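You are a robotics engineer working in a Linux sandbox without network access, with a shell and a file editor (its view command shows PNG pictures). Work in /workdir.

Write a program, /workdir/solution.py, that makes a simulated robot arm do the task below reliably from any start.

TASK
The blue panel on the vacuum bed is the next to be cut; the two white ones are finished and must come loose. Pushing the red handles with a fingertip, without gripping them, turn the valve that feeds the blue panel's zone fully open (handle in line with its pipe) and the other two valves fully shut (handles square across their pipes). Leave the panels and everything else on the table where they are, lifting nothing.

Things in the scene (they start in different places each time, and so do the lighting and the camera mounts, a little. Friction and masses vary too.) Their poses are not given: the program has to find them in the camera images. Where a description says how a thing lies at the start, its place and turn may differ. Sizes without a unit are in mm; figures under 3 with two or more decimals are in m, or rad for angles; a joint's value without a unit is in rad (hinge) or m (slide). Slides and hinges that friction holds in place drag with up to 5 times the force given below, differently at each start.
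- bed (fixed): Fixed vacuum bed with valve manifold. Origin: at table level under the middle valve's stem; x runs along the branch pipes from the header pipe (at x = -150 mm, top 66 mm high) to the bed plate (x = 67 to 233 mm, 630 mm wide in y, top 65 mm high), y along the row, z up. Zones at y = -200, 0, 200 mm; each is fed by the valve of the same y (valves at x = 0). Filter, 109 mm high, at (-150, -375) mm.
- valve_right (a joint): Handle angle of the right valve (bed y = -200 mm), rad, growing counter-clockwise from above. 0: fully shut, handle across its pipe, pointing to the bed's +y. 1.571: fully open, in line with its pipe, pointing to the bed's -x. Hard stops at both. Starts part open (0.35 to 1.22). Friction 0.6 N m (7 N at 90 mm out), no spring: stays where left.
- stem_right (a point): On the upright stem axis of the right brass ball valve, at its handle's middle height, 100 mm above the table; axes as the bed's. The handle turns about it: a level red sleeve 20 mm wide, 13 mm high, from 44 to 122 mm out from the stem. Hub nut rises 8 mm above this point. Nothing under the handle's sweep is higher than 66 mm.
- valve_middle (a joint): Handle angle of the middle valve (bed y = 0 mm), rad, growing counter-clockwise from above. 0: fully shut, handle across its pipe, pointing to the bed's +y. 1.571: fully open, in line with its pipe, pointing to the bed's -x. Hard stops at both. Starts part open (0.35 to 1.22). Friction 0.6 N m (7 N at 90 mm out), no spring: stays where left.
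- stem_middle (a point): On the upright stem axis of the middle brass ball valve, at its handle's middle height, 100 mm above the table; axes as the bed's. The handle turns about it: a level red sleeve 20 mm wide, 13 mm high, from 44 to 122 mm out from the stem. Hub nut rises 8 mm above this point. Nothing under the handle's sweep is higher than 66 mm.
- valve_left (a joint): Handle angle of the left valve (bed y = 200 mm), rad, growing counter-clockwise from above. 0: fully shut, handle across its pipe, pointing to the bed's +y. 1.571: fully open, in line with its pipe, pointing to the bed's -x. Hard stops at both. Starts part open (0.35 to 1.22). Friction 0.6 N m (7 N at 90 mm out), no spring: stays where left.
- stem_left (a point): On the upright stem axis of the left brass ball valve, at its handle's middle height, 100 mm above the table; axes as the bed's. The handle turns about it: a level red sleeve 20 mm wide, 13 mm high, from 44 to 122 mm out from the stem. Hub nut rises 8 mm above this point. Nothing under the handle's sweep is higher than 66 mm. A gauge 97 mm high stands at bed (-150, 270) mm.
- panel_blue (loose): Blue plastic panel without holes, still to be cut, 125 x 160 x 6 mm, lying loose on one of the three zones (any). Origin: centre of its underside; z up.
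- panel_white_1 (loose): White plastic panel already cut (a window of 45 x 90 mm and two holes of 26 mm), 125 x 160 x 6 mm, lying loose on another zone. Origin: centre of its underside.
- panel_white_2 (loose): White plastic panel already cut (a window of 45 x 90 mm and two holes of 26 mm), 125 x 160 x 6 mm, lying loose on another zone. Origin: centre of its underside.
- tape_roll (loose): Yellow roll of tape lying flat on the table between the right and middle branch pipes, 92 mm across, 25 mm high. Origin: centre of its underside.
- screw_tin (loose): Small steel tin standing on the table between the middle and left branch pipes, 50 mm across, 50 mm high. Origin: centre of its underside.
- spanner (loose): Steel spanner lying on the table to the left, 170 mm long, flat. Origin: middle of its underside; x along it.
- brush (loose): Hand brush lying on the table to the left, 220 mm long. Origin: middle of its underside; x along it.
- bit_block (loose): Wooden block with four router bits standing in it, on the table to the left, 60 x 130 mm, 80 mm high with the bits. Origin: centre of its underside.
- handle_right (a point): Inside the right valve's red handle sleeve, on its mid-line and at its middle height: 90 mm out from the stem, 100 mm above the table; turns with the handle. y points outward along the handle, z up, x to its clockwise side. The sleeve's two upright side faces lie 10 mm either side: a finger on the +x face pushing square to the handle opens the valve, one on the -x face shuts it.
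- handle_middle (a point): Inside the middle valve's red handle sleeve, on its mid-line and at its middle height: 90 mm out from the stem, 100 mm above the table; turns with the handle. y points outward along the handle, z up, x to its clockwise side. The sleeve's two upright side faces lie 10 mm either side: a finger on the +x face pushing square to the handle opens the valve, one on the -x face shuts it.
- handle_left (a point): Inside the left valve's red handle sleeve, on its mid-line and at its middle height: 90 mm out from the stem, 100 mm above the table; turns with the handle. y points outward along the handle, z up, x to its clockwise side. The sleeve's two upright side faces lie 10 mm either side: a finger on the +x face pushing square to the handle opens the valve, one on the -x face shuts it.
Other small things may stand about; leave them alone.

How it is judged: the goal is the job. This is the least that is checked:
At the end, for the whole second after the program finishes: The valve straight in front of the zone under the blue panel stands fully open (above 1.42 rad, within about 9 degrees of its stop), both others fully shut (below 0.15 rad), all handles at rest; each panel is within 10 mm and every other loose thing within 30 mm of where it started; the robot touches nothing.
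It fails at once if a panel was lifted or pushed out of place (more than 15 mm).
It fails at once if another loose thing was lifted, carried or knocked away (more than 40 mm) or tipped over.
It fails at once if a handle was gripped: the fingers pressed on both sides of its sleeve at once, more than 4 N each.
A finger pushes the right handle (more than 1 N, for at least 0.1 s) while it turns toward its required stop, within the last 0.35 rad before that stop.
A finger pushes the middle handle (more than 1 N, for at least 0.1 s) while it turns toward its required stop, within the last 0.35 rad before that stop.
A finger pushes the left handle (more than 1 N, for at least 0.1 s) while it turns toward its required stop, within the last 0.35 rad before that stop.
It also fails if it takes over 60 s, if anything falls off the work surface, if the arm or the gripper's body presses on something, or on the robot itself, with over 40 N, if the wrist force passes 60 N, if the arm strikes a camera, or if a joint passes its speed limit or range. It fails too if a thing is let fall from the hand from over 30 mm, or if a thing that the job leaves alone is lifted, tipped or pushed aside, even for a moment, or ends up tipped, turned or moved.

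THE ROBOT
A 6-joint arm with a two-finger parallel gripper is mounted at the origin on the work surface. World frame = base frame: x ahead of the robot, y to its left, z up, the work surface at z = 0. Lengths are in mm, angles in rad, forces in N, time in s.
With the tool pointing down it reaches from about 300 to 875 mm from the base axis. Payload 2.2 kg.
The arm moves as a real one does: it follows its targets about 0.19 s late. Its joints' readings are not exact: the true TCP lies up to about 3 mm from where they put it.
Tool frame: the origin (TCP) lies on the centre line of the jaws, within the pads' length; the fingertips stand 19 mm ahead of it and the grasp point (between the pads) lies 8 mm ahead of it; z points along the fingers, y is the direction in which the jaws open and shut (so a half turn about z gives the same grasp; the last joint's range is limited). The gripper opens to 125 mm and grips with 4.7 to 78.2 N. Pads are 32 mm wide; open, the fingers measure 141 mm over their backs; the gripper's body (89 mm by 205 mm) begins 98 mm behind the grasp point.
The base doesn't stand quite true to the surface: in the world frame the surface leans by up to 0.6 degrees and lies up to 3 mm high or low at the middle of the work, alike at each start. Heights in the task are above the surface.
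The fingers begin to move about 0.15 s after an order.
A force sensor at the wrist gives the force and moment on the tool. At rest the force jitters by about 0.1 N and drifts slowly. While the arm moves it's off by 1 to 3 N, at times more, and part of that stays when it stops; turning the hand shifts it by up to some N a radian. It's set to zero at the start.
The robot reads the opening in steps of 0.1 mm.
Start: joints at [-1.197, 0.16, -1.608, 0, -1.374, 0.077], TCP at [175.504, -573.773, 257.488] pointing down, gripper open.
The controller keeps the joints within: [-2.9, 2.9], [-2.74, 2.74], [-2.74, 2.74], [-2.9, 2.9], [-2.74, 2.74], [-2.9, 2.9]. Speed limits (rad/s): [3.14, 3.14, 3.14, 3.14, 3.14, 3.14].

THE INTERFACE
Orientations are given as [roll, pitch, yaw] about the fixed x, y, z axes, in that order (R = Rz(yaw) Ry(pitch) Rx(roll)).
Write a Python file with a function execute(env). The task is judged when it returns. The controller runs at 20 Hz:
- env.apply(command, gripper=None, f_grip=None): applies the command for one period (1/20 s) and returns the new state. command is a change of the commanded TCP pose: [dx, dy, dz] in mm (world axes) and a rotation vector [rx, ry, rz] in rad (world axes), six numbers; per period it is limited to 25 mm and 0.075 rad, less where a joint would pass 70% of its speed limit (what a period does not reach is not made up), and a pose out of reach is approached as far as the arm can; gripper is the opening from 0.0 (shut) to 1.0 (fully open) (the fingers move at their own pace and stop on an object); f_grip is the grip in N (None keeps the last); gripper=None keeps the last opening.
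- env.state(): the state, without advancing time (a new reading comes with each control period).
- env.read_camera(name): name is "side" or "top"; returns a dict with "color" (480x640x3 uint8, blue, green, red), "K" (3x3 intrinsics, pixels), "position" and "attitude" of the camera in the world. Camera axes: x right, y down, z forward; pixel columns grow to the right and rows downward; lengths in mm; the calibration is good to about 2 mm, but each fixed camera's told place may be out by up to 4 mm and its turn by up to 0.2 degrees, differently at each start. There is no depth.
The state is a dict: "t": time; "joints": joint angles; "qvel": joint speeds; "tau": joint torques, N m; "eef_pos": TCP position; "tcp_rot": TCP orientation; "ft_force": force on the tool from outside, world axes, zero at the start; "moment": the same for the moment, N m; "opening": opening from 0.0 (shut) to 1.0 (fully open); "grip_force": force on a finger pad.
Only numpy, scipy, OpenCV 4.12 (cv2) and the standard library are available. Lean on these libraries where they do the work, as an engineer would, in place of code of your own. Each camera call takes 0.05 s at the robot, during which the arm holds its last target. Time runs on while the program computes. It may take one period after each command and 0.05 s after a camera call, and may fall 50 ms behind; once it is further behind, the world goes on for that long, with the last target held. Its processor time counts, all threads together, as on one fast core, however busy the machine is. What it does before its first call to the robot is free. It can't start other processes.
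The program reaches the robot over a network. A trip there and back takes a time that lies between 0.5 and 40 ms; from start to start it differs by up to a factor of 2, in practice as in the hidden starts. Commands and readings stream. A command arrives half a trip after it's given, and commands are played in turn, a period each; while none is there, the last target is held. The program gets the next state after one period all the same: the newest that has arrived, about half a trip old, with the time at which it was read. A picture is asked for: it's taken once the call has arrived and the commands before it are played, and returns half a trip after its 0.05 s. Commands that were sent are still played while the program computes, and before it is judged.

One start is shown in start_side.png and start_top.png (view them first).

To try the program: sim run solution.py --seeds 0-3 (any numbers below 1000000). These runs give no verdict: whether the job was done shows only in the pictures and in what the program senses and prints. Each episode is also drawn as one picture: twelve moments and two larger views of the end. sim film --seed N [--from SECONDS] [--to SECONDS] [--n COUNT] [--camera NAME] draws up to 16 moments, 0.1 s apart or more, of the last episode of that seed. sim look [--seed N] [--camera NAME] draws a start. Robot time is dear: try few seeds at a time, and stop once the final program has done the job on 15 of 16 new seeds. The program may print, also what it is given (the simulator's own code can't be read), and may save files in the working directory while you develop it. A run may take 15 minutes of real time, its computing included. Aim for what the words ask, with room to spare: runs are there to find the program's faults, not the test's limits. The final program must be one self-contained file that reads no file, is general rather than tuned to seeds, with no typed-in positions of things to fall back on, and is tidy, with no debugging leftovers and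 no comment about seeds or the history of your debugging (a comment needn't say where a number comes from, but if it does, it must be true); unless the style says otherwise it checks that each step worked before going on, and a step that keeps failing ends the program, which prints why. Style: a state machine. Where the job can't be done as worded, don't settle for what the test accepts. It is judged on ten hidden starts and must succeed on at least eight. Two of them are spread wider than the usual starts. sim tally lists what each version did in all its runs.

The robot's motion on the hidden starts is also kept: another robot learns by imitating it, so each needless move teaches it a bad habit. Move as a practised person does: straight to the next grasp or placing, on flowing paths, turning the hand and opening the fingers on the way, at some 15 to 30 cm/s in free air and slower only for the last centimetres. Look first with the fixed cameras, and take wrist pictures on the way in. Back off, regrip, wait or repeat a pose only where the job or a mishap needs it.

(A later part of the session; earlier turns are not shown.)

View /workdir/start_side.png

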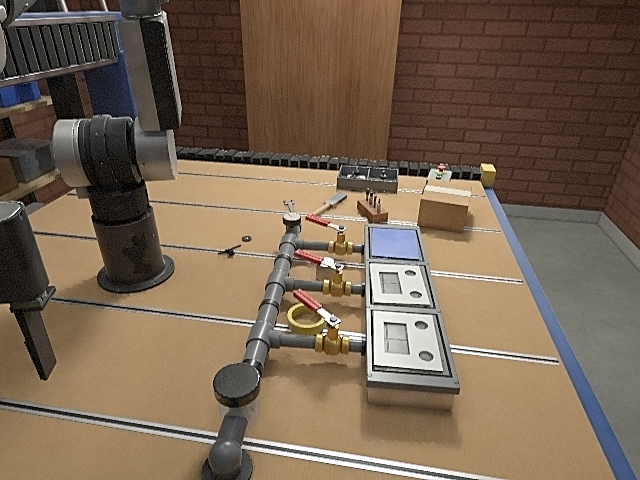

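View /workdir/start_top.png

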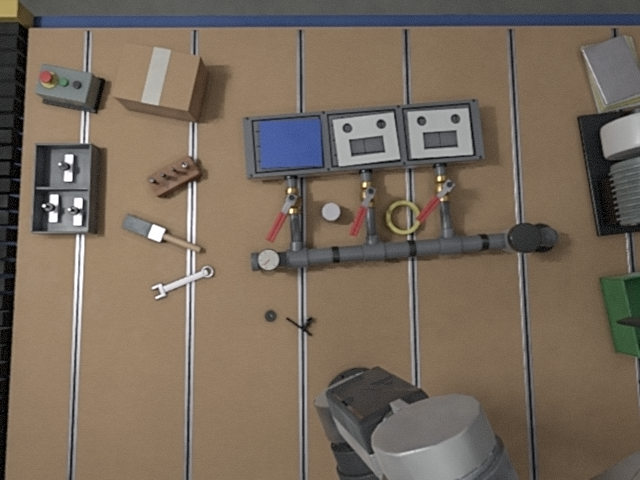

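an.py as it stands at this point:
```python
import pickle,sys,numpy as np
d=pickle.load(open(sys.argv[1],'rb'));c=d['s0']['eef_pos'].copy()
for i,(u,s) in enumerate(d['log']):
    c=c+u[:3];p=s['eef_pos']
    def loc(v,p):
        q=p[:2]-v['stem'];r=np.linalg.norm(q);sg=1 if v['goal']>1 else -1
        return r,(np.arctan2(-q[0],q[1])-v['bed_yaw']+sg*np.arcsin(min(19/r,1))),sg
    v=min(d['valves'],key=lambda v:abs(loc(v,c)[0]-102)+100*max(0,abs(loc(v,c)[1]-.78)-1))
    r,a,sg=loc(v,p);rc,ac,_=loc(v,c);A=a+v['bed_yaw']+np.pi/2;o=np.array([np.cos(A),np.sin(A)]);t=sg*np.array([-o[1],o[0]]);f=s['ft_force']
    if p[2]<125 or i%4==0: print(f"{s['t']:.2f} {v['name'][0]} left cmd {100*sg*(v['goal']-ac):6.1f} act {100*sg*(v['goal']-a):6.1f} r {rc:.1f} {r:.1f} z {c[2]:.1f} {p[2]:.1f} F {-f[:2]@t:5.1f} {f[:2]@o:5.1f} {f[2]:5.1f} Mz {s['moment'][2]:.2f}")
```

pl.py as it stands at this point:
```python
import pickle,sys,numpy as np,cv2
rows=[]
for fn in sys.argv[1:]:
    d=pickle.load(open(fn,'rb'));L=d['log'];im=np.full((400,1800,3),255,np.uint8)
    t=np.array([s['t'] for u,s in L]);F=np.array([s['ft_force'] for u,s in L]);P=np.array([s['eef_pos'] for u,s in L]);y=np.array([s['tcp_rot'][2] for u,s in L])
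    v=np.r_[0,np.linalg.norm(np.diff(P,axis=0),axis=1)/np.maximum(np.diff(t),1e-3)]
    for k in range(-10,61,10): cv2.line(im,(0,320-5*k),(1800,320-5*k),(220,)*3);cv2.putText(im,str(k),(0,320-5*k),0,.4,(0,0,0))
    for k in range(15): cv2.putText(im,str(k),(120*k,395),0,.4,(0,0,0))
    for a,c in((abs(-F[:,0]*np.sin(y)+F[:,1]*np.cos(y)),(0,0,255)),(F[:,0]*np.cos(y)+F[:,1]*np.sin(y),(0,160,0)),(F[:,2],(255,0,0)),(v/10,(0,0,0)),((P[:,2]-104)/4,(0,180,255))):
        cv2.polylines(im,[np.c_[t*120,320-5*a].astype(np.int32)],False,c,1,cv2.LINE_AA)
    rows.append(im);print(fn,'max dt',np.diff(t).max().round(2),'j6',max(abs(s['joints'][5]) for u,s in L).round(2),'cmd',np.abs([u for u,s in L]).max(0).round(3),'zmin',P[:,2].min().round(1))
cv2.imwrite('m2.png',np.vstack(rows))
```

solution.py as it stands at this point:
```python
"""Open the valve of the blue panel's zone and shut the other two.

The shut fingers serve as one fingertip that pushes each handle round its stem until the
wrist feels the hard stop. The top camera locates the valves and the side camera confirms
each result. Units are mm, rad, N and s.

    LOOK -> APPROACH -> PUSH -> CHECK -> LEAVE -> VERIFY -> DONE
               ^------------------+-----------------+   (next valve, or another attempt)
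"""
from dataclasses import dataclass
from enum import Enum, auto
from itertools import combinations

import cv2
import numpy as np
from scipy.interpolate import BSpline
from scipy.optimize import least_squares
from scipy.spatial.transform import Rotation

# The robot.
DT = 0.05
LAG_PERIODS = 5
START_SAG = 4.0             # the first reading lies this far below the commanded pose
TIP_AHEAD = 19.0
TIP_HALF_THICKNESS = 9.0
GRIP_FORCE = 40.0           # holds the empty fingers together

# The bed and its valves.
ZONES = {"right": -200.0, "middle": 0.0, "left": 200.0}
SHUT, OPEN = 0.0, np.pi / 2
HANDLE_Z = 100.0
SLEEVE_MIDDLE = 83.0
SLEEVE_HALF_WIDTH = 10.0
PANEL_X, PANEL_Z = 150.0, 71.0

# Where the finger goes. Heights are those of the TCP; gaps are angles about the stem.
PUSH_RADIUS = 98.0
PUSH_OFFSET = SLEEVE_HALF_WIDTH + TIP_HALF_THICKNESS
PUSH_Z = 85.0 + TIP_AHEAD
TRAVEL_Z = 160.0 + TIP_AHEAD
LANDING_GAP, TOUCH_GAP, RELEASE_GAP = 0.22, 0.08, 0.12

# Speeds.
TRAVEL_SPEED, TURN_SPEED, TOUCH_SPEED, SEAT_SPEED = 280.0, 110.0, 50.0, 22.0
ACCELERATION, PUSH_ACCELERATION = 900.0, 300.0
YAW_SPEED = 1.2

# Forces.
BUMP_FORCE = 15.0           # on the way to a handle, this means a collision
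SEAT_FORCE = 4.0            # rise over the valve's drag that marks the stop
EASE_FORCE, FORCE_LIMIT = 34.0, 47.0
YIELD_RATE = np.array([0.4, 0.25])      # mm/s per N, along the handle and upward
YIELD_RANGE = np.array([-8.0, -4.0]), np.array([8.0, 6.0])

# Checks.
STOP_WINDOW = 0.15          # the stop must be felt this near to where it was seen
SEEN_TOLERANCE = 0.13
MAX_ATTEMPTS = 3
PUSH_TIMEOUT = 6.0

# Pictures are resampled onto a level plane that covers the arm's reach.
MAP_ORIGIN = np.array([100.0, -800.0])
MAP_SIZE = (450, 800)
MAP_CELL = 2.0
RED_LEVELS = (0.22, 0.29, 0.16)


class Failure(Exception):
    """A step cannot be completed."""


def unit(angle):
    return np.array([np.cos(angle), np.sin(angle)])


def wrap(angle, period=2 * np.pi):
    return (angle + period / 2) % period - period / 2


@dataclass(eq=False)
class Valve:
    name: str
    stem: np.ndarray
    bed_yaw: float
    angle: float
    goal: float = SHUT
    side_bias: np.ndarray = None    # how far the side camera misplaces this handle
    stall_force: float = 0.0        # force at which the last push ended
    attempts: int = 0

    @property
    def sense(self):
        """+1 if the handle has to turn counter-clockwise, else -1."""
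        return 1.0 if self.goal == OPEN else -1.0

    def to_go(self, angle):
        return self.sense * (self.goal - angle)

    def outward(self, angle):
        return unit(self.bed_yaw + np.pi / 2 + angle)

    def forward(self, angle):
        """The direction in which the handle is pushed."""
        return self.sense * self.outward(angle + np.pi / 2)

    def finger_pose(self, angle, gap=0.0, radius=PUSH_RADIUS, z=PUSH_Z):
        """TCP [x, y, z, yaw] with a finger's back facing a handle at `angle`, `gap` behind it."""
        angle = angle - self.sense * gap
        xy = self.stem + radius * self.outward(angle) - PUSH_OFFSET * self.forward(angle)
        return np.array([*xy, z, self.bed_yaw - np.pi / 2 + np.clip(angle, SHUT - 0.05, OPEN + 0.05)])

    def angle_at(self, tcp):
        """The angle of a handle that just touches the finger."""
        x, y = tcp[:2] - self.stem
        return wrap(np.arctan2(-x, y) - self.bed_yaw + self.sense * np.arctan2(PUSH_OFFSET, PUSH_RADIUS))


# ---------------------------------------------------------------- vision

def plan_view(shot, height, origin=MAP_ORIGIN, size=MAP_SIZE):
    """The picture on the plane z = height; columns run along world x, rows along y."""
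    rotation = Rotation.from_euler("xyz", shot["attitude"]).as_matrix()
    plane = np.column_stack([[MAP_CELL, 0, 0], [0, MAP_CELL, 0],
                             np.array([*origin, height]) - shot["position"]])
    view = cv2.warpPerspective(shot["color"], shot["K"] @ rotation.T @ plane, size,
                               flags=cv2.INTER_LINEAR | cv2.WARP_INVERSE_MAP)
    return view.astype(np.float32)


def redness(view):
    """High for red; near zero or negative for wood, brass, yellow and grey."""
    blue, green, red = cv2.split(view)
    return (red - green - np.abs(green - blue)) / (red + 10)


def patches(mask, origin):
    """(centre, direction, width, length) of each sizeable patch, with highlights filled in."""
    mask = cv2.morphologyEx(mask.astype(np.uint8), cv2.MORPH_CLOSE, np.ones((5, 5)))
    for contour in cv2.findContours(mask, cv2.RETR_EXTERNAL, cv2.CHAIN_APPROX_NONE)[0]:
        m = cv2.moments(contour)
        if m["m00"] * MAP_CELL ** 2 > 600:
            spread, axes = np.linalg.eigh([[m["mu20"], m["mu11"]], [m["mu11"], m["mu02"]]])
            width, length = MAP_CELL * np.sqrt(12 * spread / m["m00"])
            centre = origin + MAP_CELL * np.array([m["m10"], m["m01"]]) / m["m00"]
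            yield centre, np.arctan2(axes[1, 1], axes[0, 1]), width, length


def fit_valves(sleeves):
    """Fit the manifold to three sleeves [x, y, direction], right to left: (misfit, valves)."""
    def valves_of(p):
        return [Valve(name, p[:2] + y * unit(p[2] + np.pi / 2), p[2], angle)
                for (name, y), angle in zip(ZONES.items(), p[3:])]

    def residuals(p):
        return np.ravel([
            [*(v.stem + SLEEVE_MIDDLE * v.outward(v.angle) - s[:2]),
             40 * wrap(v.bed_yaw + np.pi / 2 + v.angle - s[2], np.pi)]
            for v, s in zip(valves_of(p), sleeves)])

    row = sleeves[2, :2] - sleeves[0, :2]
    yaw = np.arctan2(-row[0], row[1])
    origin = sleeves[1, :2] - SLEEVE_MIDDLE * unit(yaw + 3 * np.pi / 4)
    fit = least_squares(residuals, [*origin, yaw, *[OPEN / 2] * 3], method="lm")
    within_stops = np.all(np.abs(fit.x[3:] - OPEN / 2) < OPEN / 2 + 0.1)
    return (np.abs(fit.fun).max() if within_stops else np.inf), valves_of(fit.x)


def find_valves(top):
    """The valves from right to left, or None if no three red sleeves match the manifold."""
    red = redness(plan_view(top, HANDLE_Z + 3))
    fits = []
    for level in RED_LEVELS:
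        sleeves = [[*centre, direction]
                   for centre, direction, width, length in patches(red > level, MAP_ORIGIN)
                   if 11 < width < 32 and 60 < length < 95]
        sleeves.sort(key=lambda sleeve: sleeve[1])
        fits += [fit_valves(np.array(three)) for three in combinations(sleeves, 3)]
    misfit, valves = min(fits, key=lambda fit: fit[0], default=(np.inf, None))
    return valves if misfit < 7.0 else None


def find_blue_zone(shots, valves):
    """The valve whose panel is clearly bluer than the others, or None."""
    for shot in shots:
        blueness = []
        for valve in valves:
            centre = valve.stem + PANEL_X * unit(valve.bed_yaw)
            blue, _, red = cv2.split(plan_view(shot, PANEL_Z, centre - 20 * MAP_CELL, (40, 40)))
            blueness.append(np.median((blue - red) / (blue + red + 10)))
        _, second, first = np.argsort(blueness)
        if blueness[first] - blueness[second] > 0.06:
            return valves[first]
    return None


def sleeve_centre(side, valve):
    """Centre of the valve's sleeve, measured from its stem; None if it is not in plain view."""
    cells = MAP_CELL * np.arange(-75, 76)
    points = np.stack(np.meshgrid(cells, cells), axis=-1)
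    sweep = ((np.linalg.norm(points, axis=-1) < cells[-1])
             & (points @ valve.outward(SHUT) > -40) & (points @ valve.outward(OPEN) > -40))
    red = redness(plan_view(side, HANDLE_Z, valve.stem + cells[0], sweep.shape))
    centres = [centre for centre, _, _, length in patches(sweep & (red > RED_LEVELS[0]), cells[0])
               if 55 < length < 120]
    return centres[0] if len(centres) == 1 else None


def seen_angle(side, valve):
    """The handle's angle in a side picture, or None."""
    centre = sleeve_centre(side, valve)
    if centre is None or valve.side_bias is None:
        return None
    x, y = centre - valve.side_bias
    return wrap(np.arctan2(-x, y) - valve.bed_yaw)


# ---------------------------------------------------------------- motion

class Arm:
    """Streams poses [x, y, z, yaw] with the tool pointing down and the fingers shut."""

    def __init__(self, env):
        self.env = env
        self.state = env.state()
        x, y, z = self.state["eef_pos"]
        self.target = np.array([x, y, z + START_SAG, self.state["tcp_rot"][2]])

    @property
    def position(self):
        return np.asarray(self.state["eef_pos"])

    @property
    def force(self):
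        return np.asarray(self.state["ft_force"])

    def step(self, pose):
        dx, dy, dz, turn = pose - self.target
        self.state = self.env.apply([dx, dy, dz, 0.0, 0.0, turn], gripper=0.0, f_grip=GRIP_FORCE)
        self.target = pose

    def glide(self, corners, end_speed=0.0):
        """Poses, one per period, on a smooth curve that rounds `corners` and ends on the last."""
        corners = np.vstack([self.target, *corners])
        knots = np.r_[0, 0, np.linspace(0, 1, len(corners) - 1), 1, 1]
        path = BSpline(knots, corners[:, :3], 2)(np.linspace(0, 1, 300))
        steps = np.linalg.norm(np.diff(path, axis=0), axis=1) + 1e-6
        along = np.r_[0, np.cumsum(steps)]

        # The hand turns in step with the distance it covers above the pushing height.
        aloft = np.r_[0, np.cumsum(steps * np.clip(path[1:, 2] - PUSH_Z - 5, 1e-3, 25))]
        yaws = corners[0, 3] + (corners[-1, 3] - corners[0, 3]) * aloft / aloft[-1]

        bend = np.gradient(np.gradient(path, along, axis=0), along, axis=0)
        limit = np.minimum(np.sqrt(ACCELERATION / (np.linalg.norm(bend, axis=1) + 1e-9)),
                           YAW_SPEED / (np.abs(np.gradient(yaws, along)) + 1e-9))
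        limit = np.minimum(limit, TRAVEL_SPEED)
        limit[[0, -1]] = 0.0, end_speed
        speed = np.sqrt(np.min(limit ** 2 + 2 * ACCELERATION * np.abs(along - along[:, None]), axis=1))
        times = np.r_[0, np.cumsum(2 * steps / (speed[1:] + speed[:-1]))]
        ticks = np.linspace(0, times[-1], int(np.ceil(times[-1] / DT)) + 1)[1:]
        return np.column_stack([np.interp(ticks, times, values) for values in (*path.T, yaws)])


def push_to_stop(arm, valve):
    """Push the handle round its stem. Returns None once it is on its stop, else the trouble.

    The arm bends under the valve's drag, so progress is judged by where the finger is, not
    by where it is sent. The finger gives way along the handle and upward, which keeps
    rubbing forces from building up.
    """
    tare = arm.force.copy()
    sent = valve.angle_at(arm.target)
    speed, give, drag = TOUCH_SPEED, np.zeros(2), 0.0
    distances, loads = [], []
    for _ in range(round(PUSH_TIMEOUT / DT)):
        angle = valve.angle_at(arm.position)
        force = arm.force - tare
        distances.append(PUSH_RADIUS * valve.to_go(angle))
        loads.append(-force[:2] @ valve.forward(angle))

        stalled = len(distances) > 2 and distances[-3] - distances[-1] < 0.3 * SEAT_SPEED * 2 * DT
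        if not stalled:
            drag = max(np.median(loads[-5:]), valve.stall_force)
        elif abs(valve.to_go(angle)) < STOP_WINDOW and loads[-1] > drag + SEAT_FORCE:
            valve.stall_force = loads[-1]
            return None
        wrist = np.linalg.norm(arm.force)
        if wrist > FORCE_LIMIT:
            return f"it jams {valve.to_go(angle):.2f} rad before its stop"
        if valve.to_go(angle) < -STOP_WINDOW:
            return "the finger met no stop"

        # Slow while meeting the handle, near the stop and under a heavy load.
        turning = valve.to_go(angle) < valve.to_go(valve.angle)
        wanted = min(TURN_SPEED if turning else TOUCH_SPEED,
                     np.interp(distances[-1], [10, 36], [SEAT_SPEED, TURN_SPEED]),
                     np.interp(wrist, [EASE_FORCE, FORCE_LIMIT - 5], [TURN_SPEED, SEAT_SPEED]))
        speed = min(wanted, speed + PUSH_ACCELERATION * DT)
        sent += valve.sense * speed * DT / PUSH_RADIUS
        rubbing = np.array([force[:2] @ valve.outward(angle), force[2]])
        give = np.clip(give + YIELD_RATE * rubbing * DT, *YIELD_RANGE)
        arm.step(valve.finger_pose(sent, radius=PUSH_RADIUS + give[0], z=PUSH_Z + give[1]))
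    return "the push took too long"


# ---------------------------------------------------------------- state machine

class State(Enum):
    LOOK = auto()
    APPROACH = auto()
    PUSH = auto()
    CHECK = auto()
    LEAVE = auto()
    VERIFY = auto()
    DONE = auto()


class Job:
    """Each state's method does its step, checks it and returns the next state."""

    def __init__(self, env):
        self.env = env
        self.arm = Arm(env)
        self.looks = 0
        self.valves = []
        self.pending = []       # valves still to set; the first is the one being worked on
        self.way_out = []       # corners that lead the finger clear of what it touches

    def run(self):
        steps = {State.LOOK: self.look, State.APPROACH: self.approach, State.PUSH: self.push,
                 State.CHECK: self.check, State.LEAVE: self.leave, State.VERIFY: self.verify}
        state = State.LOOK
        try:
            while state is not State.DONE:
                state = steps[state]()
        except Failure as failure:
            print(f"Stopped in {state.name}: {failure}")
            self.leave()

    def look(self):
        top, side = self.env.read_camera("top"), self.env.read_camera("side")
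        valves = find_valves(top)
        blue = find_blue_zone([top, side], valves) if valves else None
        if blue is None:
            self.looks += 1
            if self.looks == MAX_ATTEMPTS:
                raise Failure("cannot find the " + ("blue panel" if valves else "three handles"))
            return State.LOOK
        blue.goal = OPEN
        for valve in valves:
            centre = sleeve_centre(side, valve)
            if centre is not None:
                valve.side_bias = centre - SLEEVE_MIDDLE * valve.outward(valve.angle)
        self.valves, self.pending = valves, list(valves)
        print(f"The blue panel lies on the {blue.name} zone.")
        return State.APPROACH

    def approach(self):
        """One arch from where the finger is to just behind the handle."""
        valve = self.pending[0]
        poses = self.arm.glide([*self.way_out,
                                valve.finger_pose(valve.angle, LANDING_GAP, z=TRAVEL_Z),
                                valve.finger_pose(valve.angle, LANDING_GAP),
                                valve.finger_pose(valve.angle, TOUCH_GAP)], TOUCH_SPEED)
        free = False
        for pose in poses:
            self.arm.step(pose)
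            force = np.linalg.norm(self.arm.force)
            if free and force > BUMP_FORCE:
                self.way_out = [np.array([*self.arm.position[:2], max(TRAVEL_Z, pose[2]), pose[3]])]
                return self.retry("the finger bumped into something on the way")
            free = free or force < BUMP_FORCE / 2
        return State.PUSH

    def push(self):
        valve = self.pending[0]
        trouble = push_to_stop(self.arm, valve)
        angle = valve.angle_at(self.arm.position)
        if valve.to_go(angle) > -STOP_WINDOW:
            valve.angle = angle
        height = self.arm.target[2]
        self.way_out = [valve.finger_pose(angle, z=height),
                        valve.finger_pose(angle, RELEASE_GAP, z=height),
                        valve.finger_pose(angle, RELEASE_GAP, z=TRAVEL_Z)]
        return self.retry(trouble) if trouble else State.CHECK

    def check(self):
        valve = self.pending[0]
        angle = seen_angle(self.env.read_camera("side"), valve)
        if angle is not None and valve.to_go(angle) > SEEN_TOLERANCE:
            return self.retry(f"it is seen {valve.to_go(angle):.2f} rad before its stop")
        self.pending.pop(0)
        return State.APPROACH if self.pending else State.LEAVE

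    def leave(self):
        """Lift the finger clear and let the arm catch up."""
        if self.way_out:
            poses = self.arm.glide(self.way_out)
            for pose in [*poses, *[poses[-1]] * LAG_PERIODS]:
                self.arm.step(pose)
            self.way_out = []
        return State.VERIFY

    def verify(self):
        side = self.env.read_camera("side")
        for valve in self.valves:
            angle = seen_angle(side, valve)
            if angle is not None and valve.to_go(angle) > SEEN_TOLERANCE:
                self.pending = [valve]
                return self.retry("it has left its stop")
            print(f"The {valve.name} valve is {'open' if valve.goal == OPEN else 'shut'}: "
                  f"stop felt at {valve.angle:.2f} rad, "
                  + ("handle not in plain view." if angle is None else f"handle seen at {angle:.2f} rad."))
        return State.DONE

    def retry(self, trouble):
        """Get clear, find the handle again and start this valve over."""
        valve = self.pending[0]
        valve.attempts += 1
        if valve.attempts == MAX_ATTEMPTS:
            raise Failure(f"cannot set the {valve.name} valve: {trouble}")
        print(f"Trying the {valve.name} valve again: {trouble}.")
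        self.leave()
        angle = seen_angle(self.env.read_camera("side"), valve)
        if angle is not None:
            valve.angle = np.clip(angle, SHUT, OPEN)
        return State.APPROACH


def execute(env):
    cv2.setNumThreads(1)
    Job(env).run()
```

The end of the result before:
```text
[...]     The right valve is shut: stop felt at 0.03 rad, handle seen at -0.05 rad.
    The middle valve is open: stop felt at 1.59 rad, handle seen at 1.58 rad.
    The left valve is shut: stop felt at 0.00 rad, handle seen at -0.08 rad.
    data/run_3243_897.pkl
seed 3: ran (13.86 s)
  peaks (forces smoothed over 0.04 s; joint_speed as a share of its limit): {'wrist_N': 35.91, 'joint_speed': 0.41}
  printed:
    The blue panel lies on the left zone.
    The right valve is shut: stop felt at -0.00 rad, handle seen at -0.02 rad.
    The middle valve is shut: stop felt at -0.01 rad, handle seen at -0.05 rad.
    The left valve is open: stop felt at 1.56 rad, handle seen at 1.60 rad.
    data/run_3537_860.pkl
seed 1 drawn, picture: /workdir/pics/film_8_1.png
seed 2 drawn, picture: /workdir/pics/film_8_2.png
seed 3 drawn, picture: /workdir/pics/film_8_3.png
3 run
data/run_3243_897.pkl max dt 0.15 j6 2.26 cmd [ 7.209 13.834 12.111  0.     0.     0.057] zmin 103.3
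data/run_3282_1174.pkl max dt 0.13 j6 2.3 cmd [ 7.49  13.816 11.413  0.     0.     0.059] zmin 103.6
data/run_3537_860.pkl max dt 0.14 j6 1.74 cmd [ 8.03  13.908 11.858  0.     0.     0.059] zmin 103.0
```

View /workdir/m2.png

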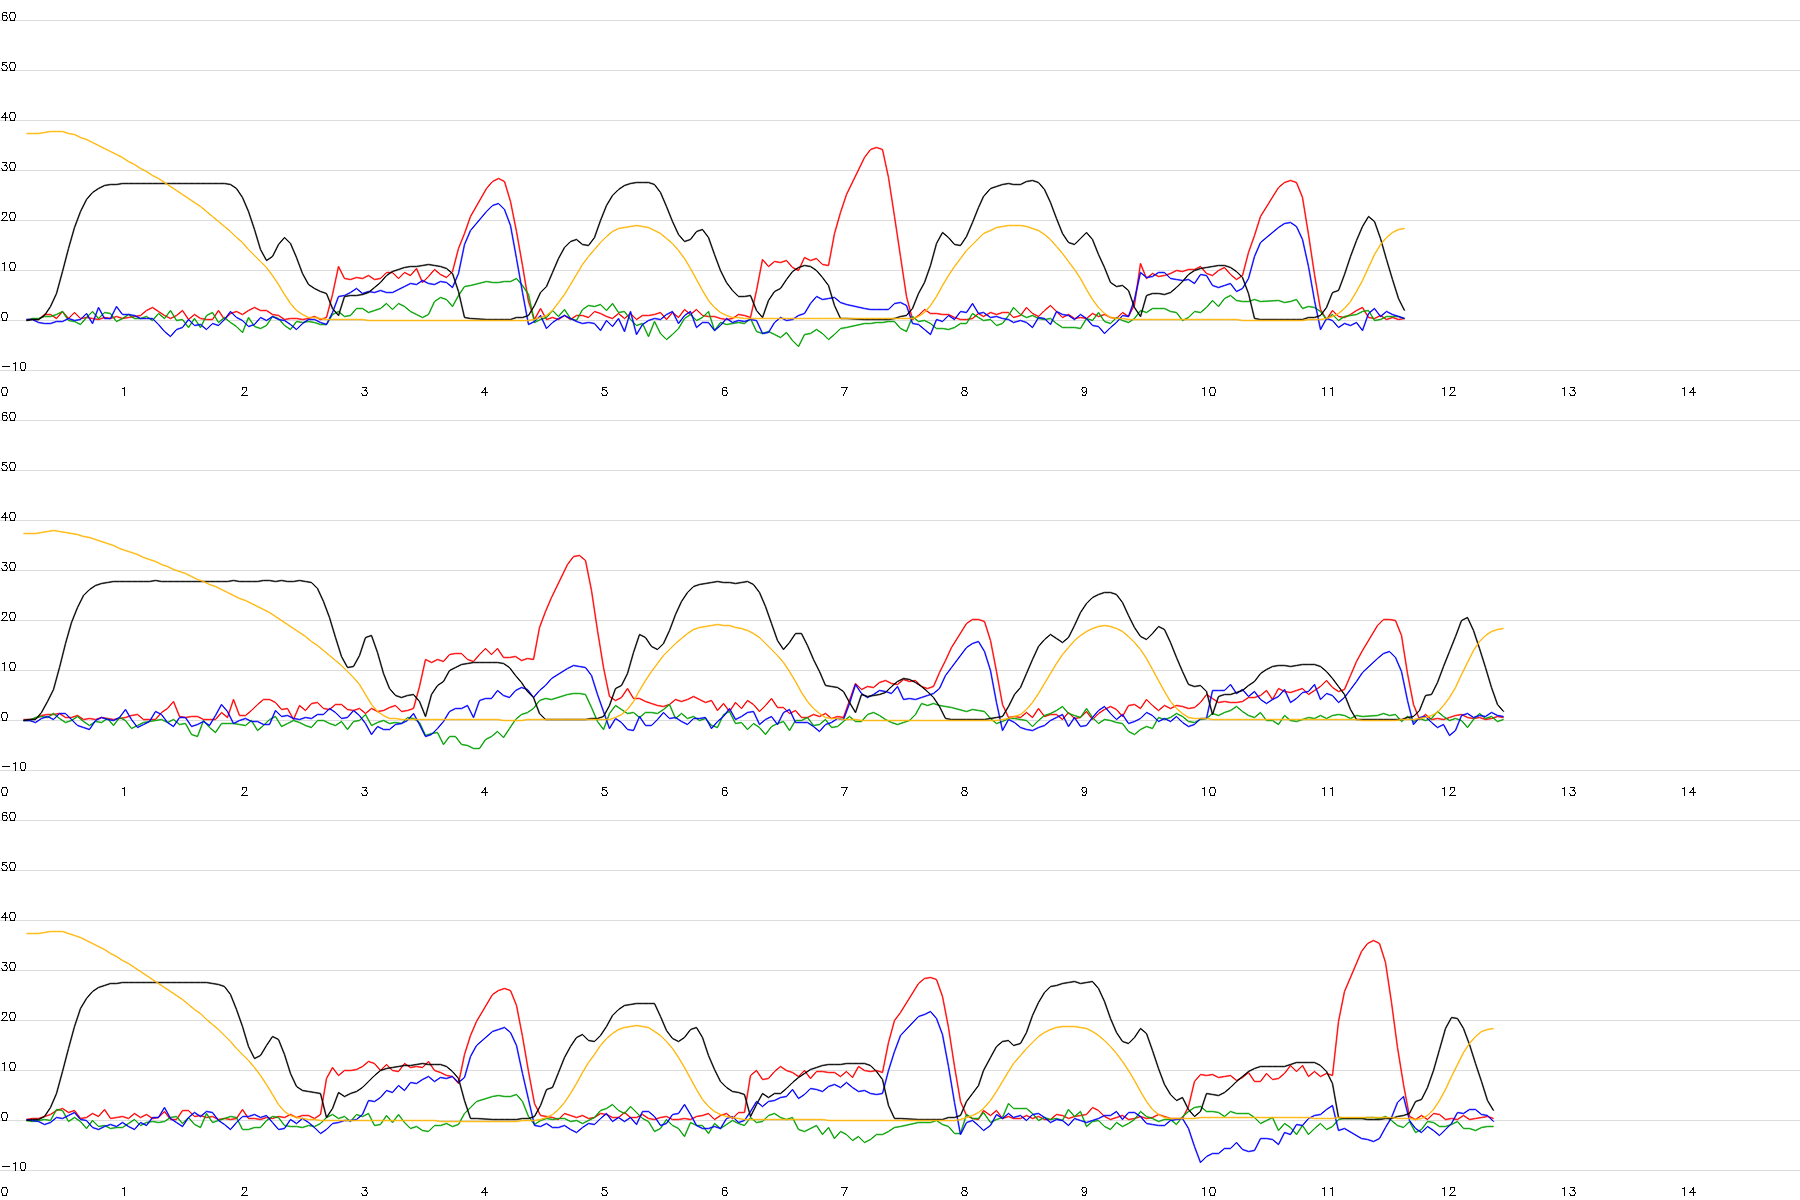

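```bash
cd /workdir; python3 an.py data/run_3537_860.pkl | awk '$1>2.2 && $1<4.7 || $1>9.6 && $1<11.8'
```

```text
2.22 r left cmd  109.5 act  121.8 r 99.6 99.4 z 100.7 132.5 F   0.4   0.3   1.0 Mz 0.01
2.27 r left cmd  106.1 act  120.2 r 99.8 99.9 z 100.0 124.4 F  -0.1  -0.7  -0.6 Mz 0.00
2.32 r left cmd  103.5 act  118.0 r 99.8 100.9 z 100.0 116.8 F   0.7  -0.3  -1.9 Mz -0.01
2.37 r left cmd  101.0 act  115.2 r 99.8 101.7 z 100.0 111.0 F  -0.6   1.0  -1.6 Mz 0.01
2.42 r left cmd   98.4 act  112.2 r 99.9 101.8 z 100.0 107.6 F   1.0   1.3   0.1 Mz -0.00
2.47 r left cmd   95.9 act  109.2 r 99.9 101.2 z 100.0 106.0 F   0.4   1.3  -0.8 Mz 0.01
2.52 r left cmd   93.3 act  106.4 r 99.9 100.3 z 100.0 105.4 F   0.9   1.5   0.3 Mz -0.01
2.57 r left cmd   90.8 act  103.6 r 100.0 99.9 z 100.0 104.7 F   0.8   1.1  -0.5 Mz -0.02
2.62 r left cmd   88.2 act  101.0 r 100.0 100.1 z 100.0 104.1 F   0.3   1.2  -1.5 Mz -0.00
2.67 r left cmd   85.7 act   98.4 r 100.1 100.1 z 100.0 103.8 F  -1.1   0.6  -2.8 Mz 0.01
2.72 r left cmd   83.1 act   98.5 r 100.1 100.4 z 99.9 103.9 F   8.4  -0.1  -2.0 Mz 0.11
2.77 r left cmd   80.6 act   97.4 r 100.1 100.5 z 99.9 103.9 F  10.6  -0.5  -0.8 Mz 0.12
2.82 r left cmd   77.3 act   94.7 r 100.1 100.5 z 99.9 103.9 F   8.9   0.2  -0.6 Mz 0.11
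2.87 r left cmd   73.2 act   92.4 r 100.1 100.6 z 99.9 103.8 F   9.9  -0.2  -0.0 Mz 0.13
2.92 r left cmd   68.3 act   89.8 r 100.1 100.6 z 99.9 103.8 F   9.9   0.8  -0.1 Mz 0.13
2.97 r left cmd   62.7 act   87.0 r 100.1 100.6 z 99.9 103.8 F  10.2  -0.5   0.0 Mz 0.12
3.02 r left cmd   57.1 act   83.8 r 100.2 100.7 z 100.0 103.8 F  10.7  -0.1   1.0 Mz 0.12
3.07 r left cmd   51.5 act   80.0 r 100.2 100.8 z 100.0 103.7 F  11.8  -0.5   3.9 Mz 0.12
3.12 r left cmd   45.9 act   75.5 r 100.2 100.8 z 100.0 103.6 F  11.1   1.8   3.7 Mz 0.13
3.17 r left cmd   40.3 act   70.6 r 100.2 100.8 z 100.1 103.6 F   9.9   1.6   4.4 Mz 0.12
3.22 r left cmd   34.7 act   65.5 r 100.3 100.8 z 100.1 103.5 F  11.2  -0.1   5.9 Mz 0.13
3.27 r left cmd   29.1 act   60.3 r 100.3 100.9 z 100.2 103.5 F   9.9   1.2   5.5 Mz 0.13
3.32 r left cmd   23.4 act   54.9 r 100.3 100.9 z 100.3 103.4 F   9.7  -0.5   6.8 Mz 0.14
3.37 r left cmd   17.8 act   49.5 r 100.3 100.9 z 100.4 103.4 F  11.3   1.2   5.8 Mz 0.13
3.42 r left cmd   12.2 act   44.1 r 100.3 100.9 z 100.5 103.4 F  10.3   2.5   7.6 Mz 0.15
3.47 r left cmd    6.6 act   38.7 r 100.4 100.9 z 100.6 103.3 F  10.5   2.0   7.3 Mz 0.15
3.52 r left cmd    1.0 act   33.1 r 100.4 100.9 z 100.7 103.3 F  10.3   2.8   8.1 Mz 0.14
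3.57 r left cmd   -4.0 act   27.6 r 100.5 100.9 z 100.8 103.2 F  11.5   3.1   8.8 Mz 0.15
3.62 r left cmd   -8.0 act   22.0 r 100.6 100.9 z 100.9 103.2 F   9.8   1.8   7.7 Mz 0.16
3.67 r left cmd  -11.1 act   16.5 r 100.6 100.8 z 101.0 103.2 F   9.4   1.8   8.6 Mz 0.14
3.72 r left cmd  -13.2 act   11.1 r 100.6 100.7 z 101.1 103.1 F   8.9   1.2   8.3 Mz 0.13
3.77 r left cmd  -14.5 act    6.2 r 100.7 100.6 z 101.2 103.1 F   8.6   1.6   8.7 Mz 0.13
3.82 r left cmd  -15.6 act    2.0 r 100.7 100.4 z 101.3 103.1 F   7.4   1.1   7.6 Mz 0.12
3.87 r left cmd  -16.7 act    0.0 r 100.7 100.3 z 101.4 103.2 F  13.1  -0.9   8.4 Mz 0.14
3.92 r left cmd  -17.8 act    0.1 r 100.7 100.5 z 101.6 103.1 F  17.1  -2.0  12.8 Mz 0.21
3.97 r left cmd  -19.0 act    0.1 r 100.7 100.5 z 101.7 103.0 F  19.8  -3.1  14.8 Mz 0.24
4.11 r left cmd  -17.9 act   -0.1 r 100.5 100.6 z 101.7 103.0 F  25.2  -3.6  17.7 Mz 0.31
4.16 r left cmd  -14.8 act   -0.1 r 100.2 100.6 z 101.7 103.0 F  26.1  -3.8  18.0 Mz 0.34
4.21 r left cmd   -9.4 act   -0.1 r 99.7 100.6 z 101.7 103.0 F  26.5  -3.5  18.6 Mz 0.31
4.26 r left cmd   -2.4 act   -0.1 r 99.5 100.6 z 101.7 103.0 F  26.1  -3.7  17.5 Mz 0.31
4.31 r left cmd    3.0 act   -0.1 r 99.6 100.6 z 101.7 103.1 F  23.0  -4.1  15.0 Mz 0.28
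4.36 r left cmd    6.2 act    0.0 r 99.6 100.6 z 101.7 103.2 F  16.9  -3.0   9.3 Mz 0.20
4.41 r left cmd    8.1 act    0.2 r 99.7 100.6 z 103.3 103.3 F   9.7  -0.3   4.2 Mz 0.13
4.46 r left cmd    9.7 act    0.6 r 99.7 100.6 z 107.6 103.5 F   3.2   1.2  -1.1 Mz 0.05
4.51 r left cmd   10.9 act    1.3 r 99.8 99.7 z 114.2 104.3 F  -1.0   0.1  -1.3 Mz -0.01
4.56 r left cmd   11.6 act    3.7 r 99.8 99.0 z 123.1 106.0 F   0.7  -0.3  -0.6 Mz -0.01
4.61 r left cmd   11.9 act    6.1 r 99.8 99.0 z 133.8 108.1 F  -0.6  -0.1  -1.5 Mz -0.01
4.66 r left cmd   12.0 act    8.8 r 100.1 99.4 z 143.0 112.1 F   0.1  -0.2  -1.4 Mz -0.00
9.65 l left cmd  104.3 act  114.1 r 99.9 97.6 z 100.0 108.5 F  -1.1   0.2  -1.2 Mz -0.02
9.70 l left cmd  101.7 act  111.3 r 99.9 97.8 z 99.9 106.2 F  -0.8  -0.2  -1.1 Mz -0.01
9.75 l left cmd   99.2 act  108.9 r 99.9 98.1 z 99.9 105.4 F   0.2  -0.1  -0.2 Mz -0.01
9.80 l left cmd   96.6 act  107.0 r 100.0 98.4 z 99.9 105.3 F  -0.3   0.8   0.2 Mz -0.02
9.85 l left cmd   94.1 act  104.8 r 100.0 98.6 z 99.9 105.2 F  -0.2  -0.7   0.2 Mz -0.01
9.90 l left cmd   91.5 act  103.8 r 100.0 98.7 z 99.9 105.3 F   2.6  -1.6  -1.7 Mz 0.03
9.95 l left cmd   89.0 act  103.9 r 100.0 99.0 z 99.9 105.6 F   7.8  -2.1  -5.4 Mz -0.09
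10.00 l left cmd   86.4 act  103.2 r 100.0 99.2 z 99.8 105.7 F   9.3  -2.1  -8.5 Mz -0.09
10.05 l left cmd   83.1 act  100.5 r 100.0 99.1 z 99.7 105.7 F   9.0  -1.1  -7.3 Mz -0.09
10.10 l left cmd   79.0 act   97.9 r 100.0 99.1 z 99.6 105.7 F   9.1  -1.3  -6.8 Mz -0.09
10.15 l left cmd   74.2 act   95.4 r 100.1 99.1 z 99.5 105.7 F   8.6  -1.0  -6.8 Mz -0.09
10.20 l left cmd   68.6 act   92.7 r 100.1 99.1 z 99.4 105.7 F   8.8  -0.2  -5.8 Mz -0.12
10.25 l left cmd   63.0 act   89.4 r 100.1 99.1 z 99.3 105.7 F   9.0  -1.2  -5.8 Mz -0.11
10.30 l left cmd   57.3 act   85.5 r 100.1 99.1 z 99.2 105.8 F   7.9  -0.8  -4.6 Mz -0.10
10.35 l left cmd   51.7 act   81.1 r 100.1 99.1 z 99.1 105.8 F   8.6  -0.8  -6.0 Mz -0.09
10.40 l left cmd   46.1 act   76.3 r 100.2 99.1 z 99.1 105.8 F   9.6  -0.7  -6.3 Mz -0.08
10.45 l left cmd   40.5 act   71.0 r 100.2 99.0 z 99.0 105.8 F   7.7  -0.1  -6.1 Mz -0.10
10.50 l left cmd   34.9 act   65.6 r 100.2 98.9 z 98.9 105.8 F   7.7   1.1  -3.8 Mz -0.09
10.55 l left cmd   29.3 act   60.2 r 100.3 98.9 z 98.8 105.8 F   9.2   0.6  -3.7 Mz -0.09
10.60 l left cmd   23.7 act   54.7 r 100.3 98.8 z 98.8 105.8 F   8.1   0.1  -3.9 Mz -0.09
10.65 l left cmd   18.1 act   49.3 r 100.4 98.8 z 98.7 105.8 F   8.0   2.7  -4.9 Mz -0.10
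10.70 l left cmd   12.4 act   43.9 r 100.5 98.7 z 98.6 105.8 F   9.3   1.4  -2.6 Mz -0.10
10.75 l left cmd    6.8 act   38.2 r 100.5 98.6 z 98.6 105.7 F  10.7   2.2  -2.9 Mz -0.10
10.80 l left cmd    1.2 act   32.4 r 100.6 98.6 z 98.6 105.7 F   9.5   3.6  -0.9 Mz -0.11
10.85 l left cmd   -3.7 act   26.6 r 100.7 98.5 z 98.5 105.7 F  10.7   1.8  -1.0 Mz -0.10
10.90 l left cmd   -7.6 act   20.7 r 100.8 98.4 z 98.5 105.6 F   8.6   3.5   0.4 Mz -0.10
10.95 l left cmd  -10.6 act   14.9 r 100.9 98.3 z 98.5 105.6 F   9.6   2.3   0.9 Mz -0.10
11.00 l left cmd  -12.5 act    9.3 r 100.9 98.2 z 98.5 105.6 F   8.7   1.0   1.1 Mz -0.09
11.05 l left cmd  -13.7 act    4.4 r 101.0 98.0 z 98.5 105.5 F   9.1   2.1   2.0 Mz -0.08
11.10 l left cmd  -14.8 act    0.6 r 101.1 97.8 z 98.5 105.5 F   9.0   1.5   2.9 Mz 0.00
11.15 l left cmd  -15.9 act    0.6 r 101.1 97.9 z 98.6 105.7 F  19.6   0.5  -2.0 Mz -0.13
11.20 l left cmd  -17.0 act    0.4 r 101.2 97.9 z 98.5 105.8 F  25.8   0.5  -1.6 Mz -0.17
11.34 l left cmd  -16.0 act    0.2 r 101.0 98.0 z 98.5 105.9 F  33.7   1.0  -3.6 Mz -0.22
11.39 l left cmd  -13.1 act    0.2 r 100.6 98.0 z 98.5 106.0 F  35.2   1.0  -3.8 Mz -0.23
11.44 l left cmd   -8.0 act    0.1 r 100.0 98.0 z 98.5 106.0 F  35.9   1.1  -4.2 Mz -0.21
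11.49 l left cmd   -1.5 act    0.1 r 99.7 98.0 z 98.5 106.0 F  35.3   1.2  -3.7 Mz -0.24
11.54 l left cmd    3.5 act    0.2 r 99.6 98.0 z 98.5 105.9 F  31.5   0.6  -1.6 Mz -0.22
11.59 l left cmd    6.5 act    0.4 r 99.6 98.1 z 98.5 105.8 F  23.6   1.1   0.5 Mz -0.17
11.64 l left cmd    8.0 act    0.6 r 99.7 98.1 z 99.4 105.6 F  14.5   1.8   3.4 Mz -0.12
11.69 l left cmd    9.3 act    1.1 r 99.7 98.2 z 102.8 105.4 F   6.9   2.0   4.8 Mz -0.07
11.74 l left cmd   10.3 act    1.5 r 99.7 98.3 z 108.4 104.9 F   0.8   0.4  -0.1 Mz 0.01
11.79 l left cmd   11.2 act    2.8 r 99.7 99.7 z 116.1 104.1 F  -0.2   2.4  -1.7 Mz 0.00
```

```bash
cd /workdir; python3 - <<'E'
s=open('solution.py').read()
def r(a,b):
    global s
    assert s.count(a)==1,a
    s=s.replace(a,b)
r("LAG_PERIODS = 5","LAG_PERIODS = 4")
r("[poses[-1]] * LAG_PERIODS]","[poses[-1]] * (LAG_PERIODS + 1)]")
r("50.0, 22.0","50.0, 18.0")
r("np.array([0.4, 0.25])      #","np.array([0.6, 0.5])       #")
r("np.array([8.0, 6.0])","np.array([8.0, 8.0])")
r("SEAT_FORCE = 4.0","SEAT_FORCE = 3.5")
r("""    speed, give, drag = TOUCH_SPEED, np.zeros(2), 0.0
    distances, loads = [], []
""","""    give, drag = np.zeros(2), 0.0
    speeds, distances, loads = [TOUCH_SPEED] * LAG_PERIODS, [], []
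""")
r("""        wanted = min(TURN""","""        under_way = sum(speeds[-LAG_PERIODS:]) * DT
        wanted = min(TURN""")
r("np.interp(distances[-1], [10, 36],","np.interp(distances[-1] - under_way, [3, 22],")
r("""        speed = min(wanted, speed + PUSH_ACCELERATION * DT)
        sent += valve.sense * speed * DT""","""        speeds.append(min(wanted, speeds[-1] + PUSH_ACCELERATION * DT))
        sent += valve.sense * speeds[-1] * DT""")
open('solution.py','w').write(s)
E
cat solution.py wrap.txt > dbg.py; sim run dbg.py --seeds 8-12;python3 pl.py $(ls -tr data/run_* | tail -5)
```

View /workdir/m2.png

```text
seed 8: ran (14.08 s)
  peaks (forces smoothed over 0.04 s; joint_speed as a share of its limit): {'wrist_N': 20.29, 'joint_speed': 0.49}
  printed:
    The blue panel lies on the middle zone.
    The right valve is shut: stop felt at -0.01 rad, handle seen at -0.04 rad.
    The middle valve is open: stop felt at 1.56 rad, handle seen at 1.60 rad.
    The left valve is shut: stop felt at -0.04 rad, handle seen at 0.00 rad.
    data/run_3275_1124.pkl
seed 9: ran (14.16 s)
  peaks (forces smoothed over 0.04 s; joint_speed as a share of its limit): {'wrist_N': 21.63, 'joint_speed': 0.45}
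  printed:
    The blue panel lies on the right zone.
    The right valve is open: stop felt at 1.62 rad, handle seen at 1.60 rad.
    The middle valve is shut: stop felt at 0.04 rad, handle seen at -0.03 rad.
    The left valve is shut: stop felt at 0.03 rad, handle seen at -0.02 rad.
    data/run_3408_911.pkl
seed 10: ran (14.31 s)
  peaks (forces smoothed over 0.04 s; joint_speed as a share of its limit): {'wrist_N': 21.55, 'joint_speed': 0.4}
  printed:
    The blue panel lies on the middle zone.
    The right valve is shut: stop felt at -0.01 rad, handle seen at -0.04 rad.
    The middle valve is open: stop felt at 1.59 rad, handle seen at 1.56 rad.
    The left valve is shut: stop felt at -0.05 rad, handle seen at -0.01 rad.
    data/run_3236_915.pkl
seed 11: ran (14.5 s)
  peaks (forces smoothed over 0.04 s; joint_speed as a share of its limit): {'wrist_N': 20.86, 'joint_speed': 0.42}
  printed:
    The blue panel lies on the left zone.
    The right valve is shut: stop felt at -0.05 rad, handle seen at -0.04 rad.
    The middle valve is shut: stop felt at -0.05 rad, handle seen at -0.03 rad.
    The left valve is open: stop felt at 1.60 rad, handle seen at 1.60 rad.
    data/run_3399_986.pkl
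seed 12: ran (14.1 s)
  peaks (forces smoothed over 0.04 s; joint_speed as a share of its limit): {'wrist_N': 21.12, 'joint_speed': 0.49}
  printed:
    The blue panel lies on the right zone.
    The right valve is open: stop felt at 1.63 rad, handle seen at 1.58 rad.
    The middle valve is shut: stop felt at -0.01 rad, handle seen at 0.00 rad.
    The left valve is shut: stop felt at -0.00 rad, handle seen at 0.00 rad.
    data/run_3366_1108.pkl
seed 8 drawn, picture: /workdir/pics/film_13_8.png
seed 9 drawn, picture: /workdir/pics/film_13_9.png
seed 10 drawn, picture: /workdir/pics/film_13_10.png
seed 11 drawn, picture: /workdir/pics/film_13_11.png
seed 12 drawn, picture: /workdir/pics/film_13_12.png
5 run
data/run_3236_915.pkl max dt 0.15 j6 2.2 cmd [ 8.204 13.866 11.36   0.     0.     0.056] zmin 102.4
data/run_3399_986.pkl max dt 0.13 j6 1.82 cmd [ 7.707 13.659 11.683  0.     0.     0.056] zmin 103.4
data/run_3275_1124.pkl max dt 0.13 j6 2.24 cmd [ 7.274 13.989 11.247  0.     0.     0.058] zmin 103.4
data/run_3408_911.pkl max dt 0.14 j6 2.28 cmd [ 7.668 13.742 11.328  0.     0.     0.059] zmin 103.8
data/run_3366_1108.pkl max dt 0.13 j6 2.33 cmd [ 7.055 13.622 12.115  0.     0.     0.059] zmin 103.8
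```

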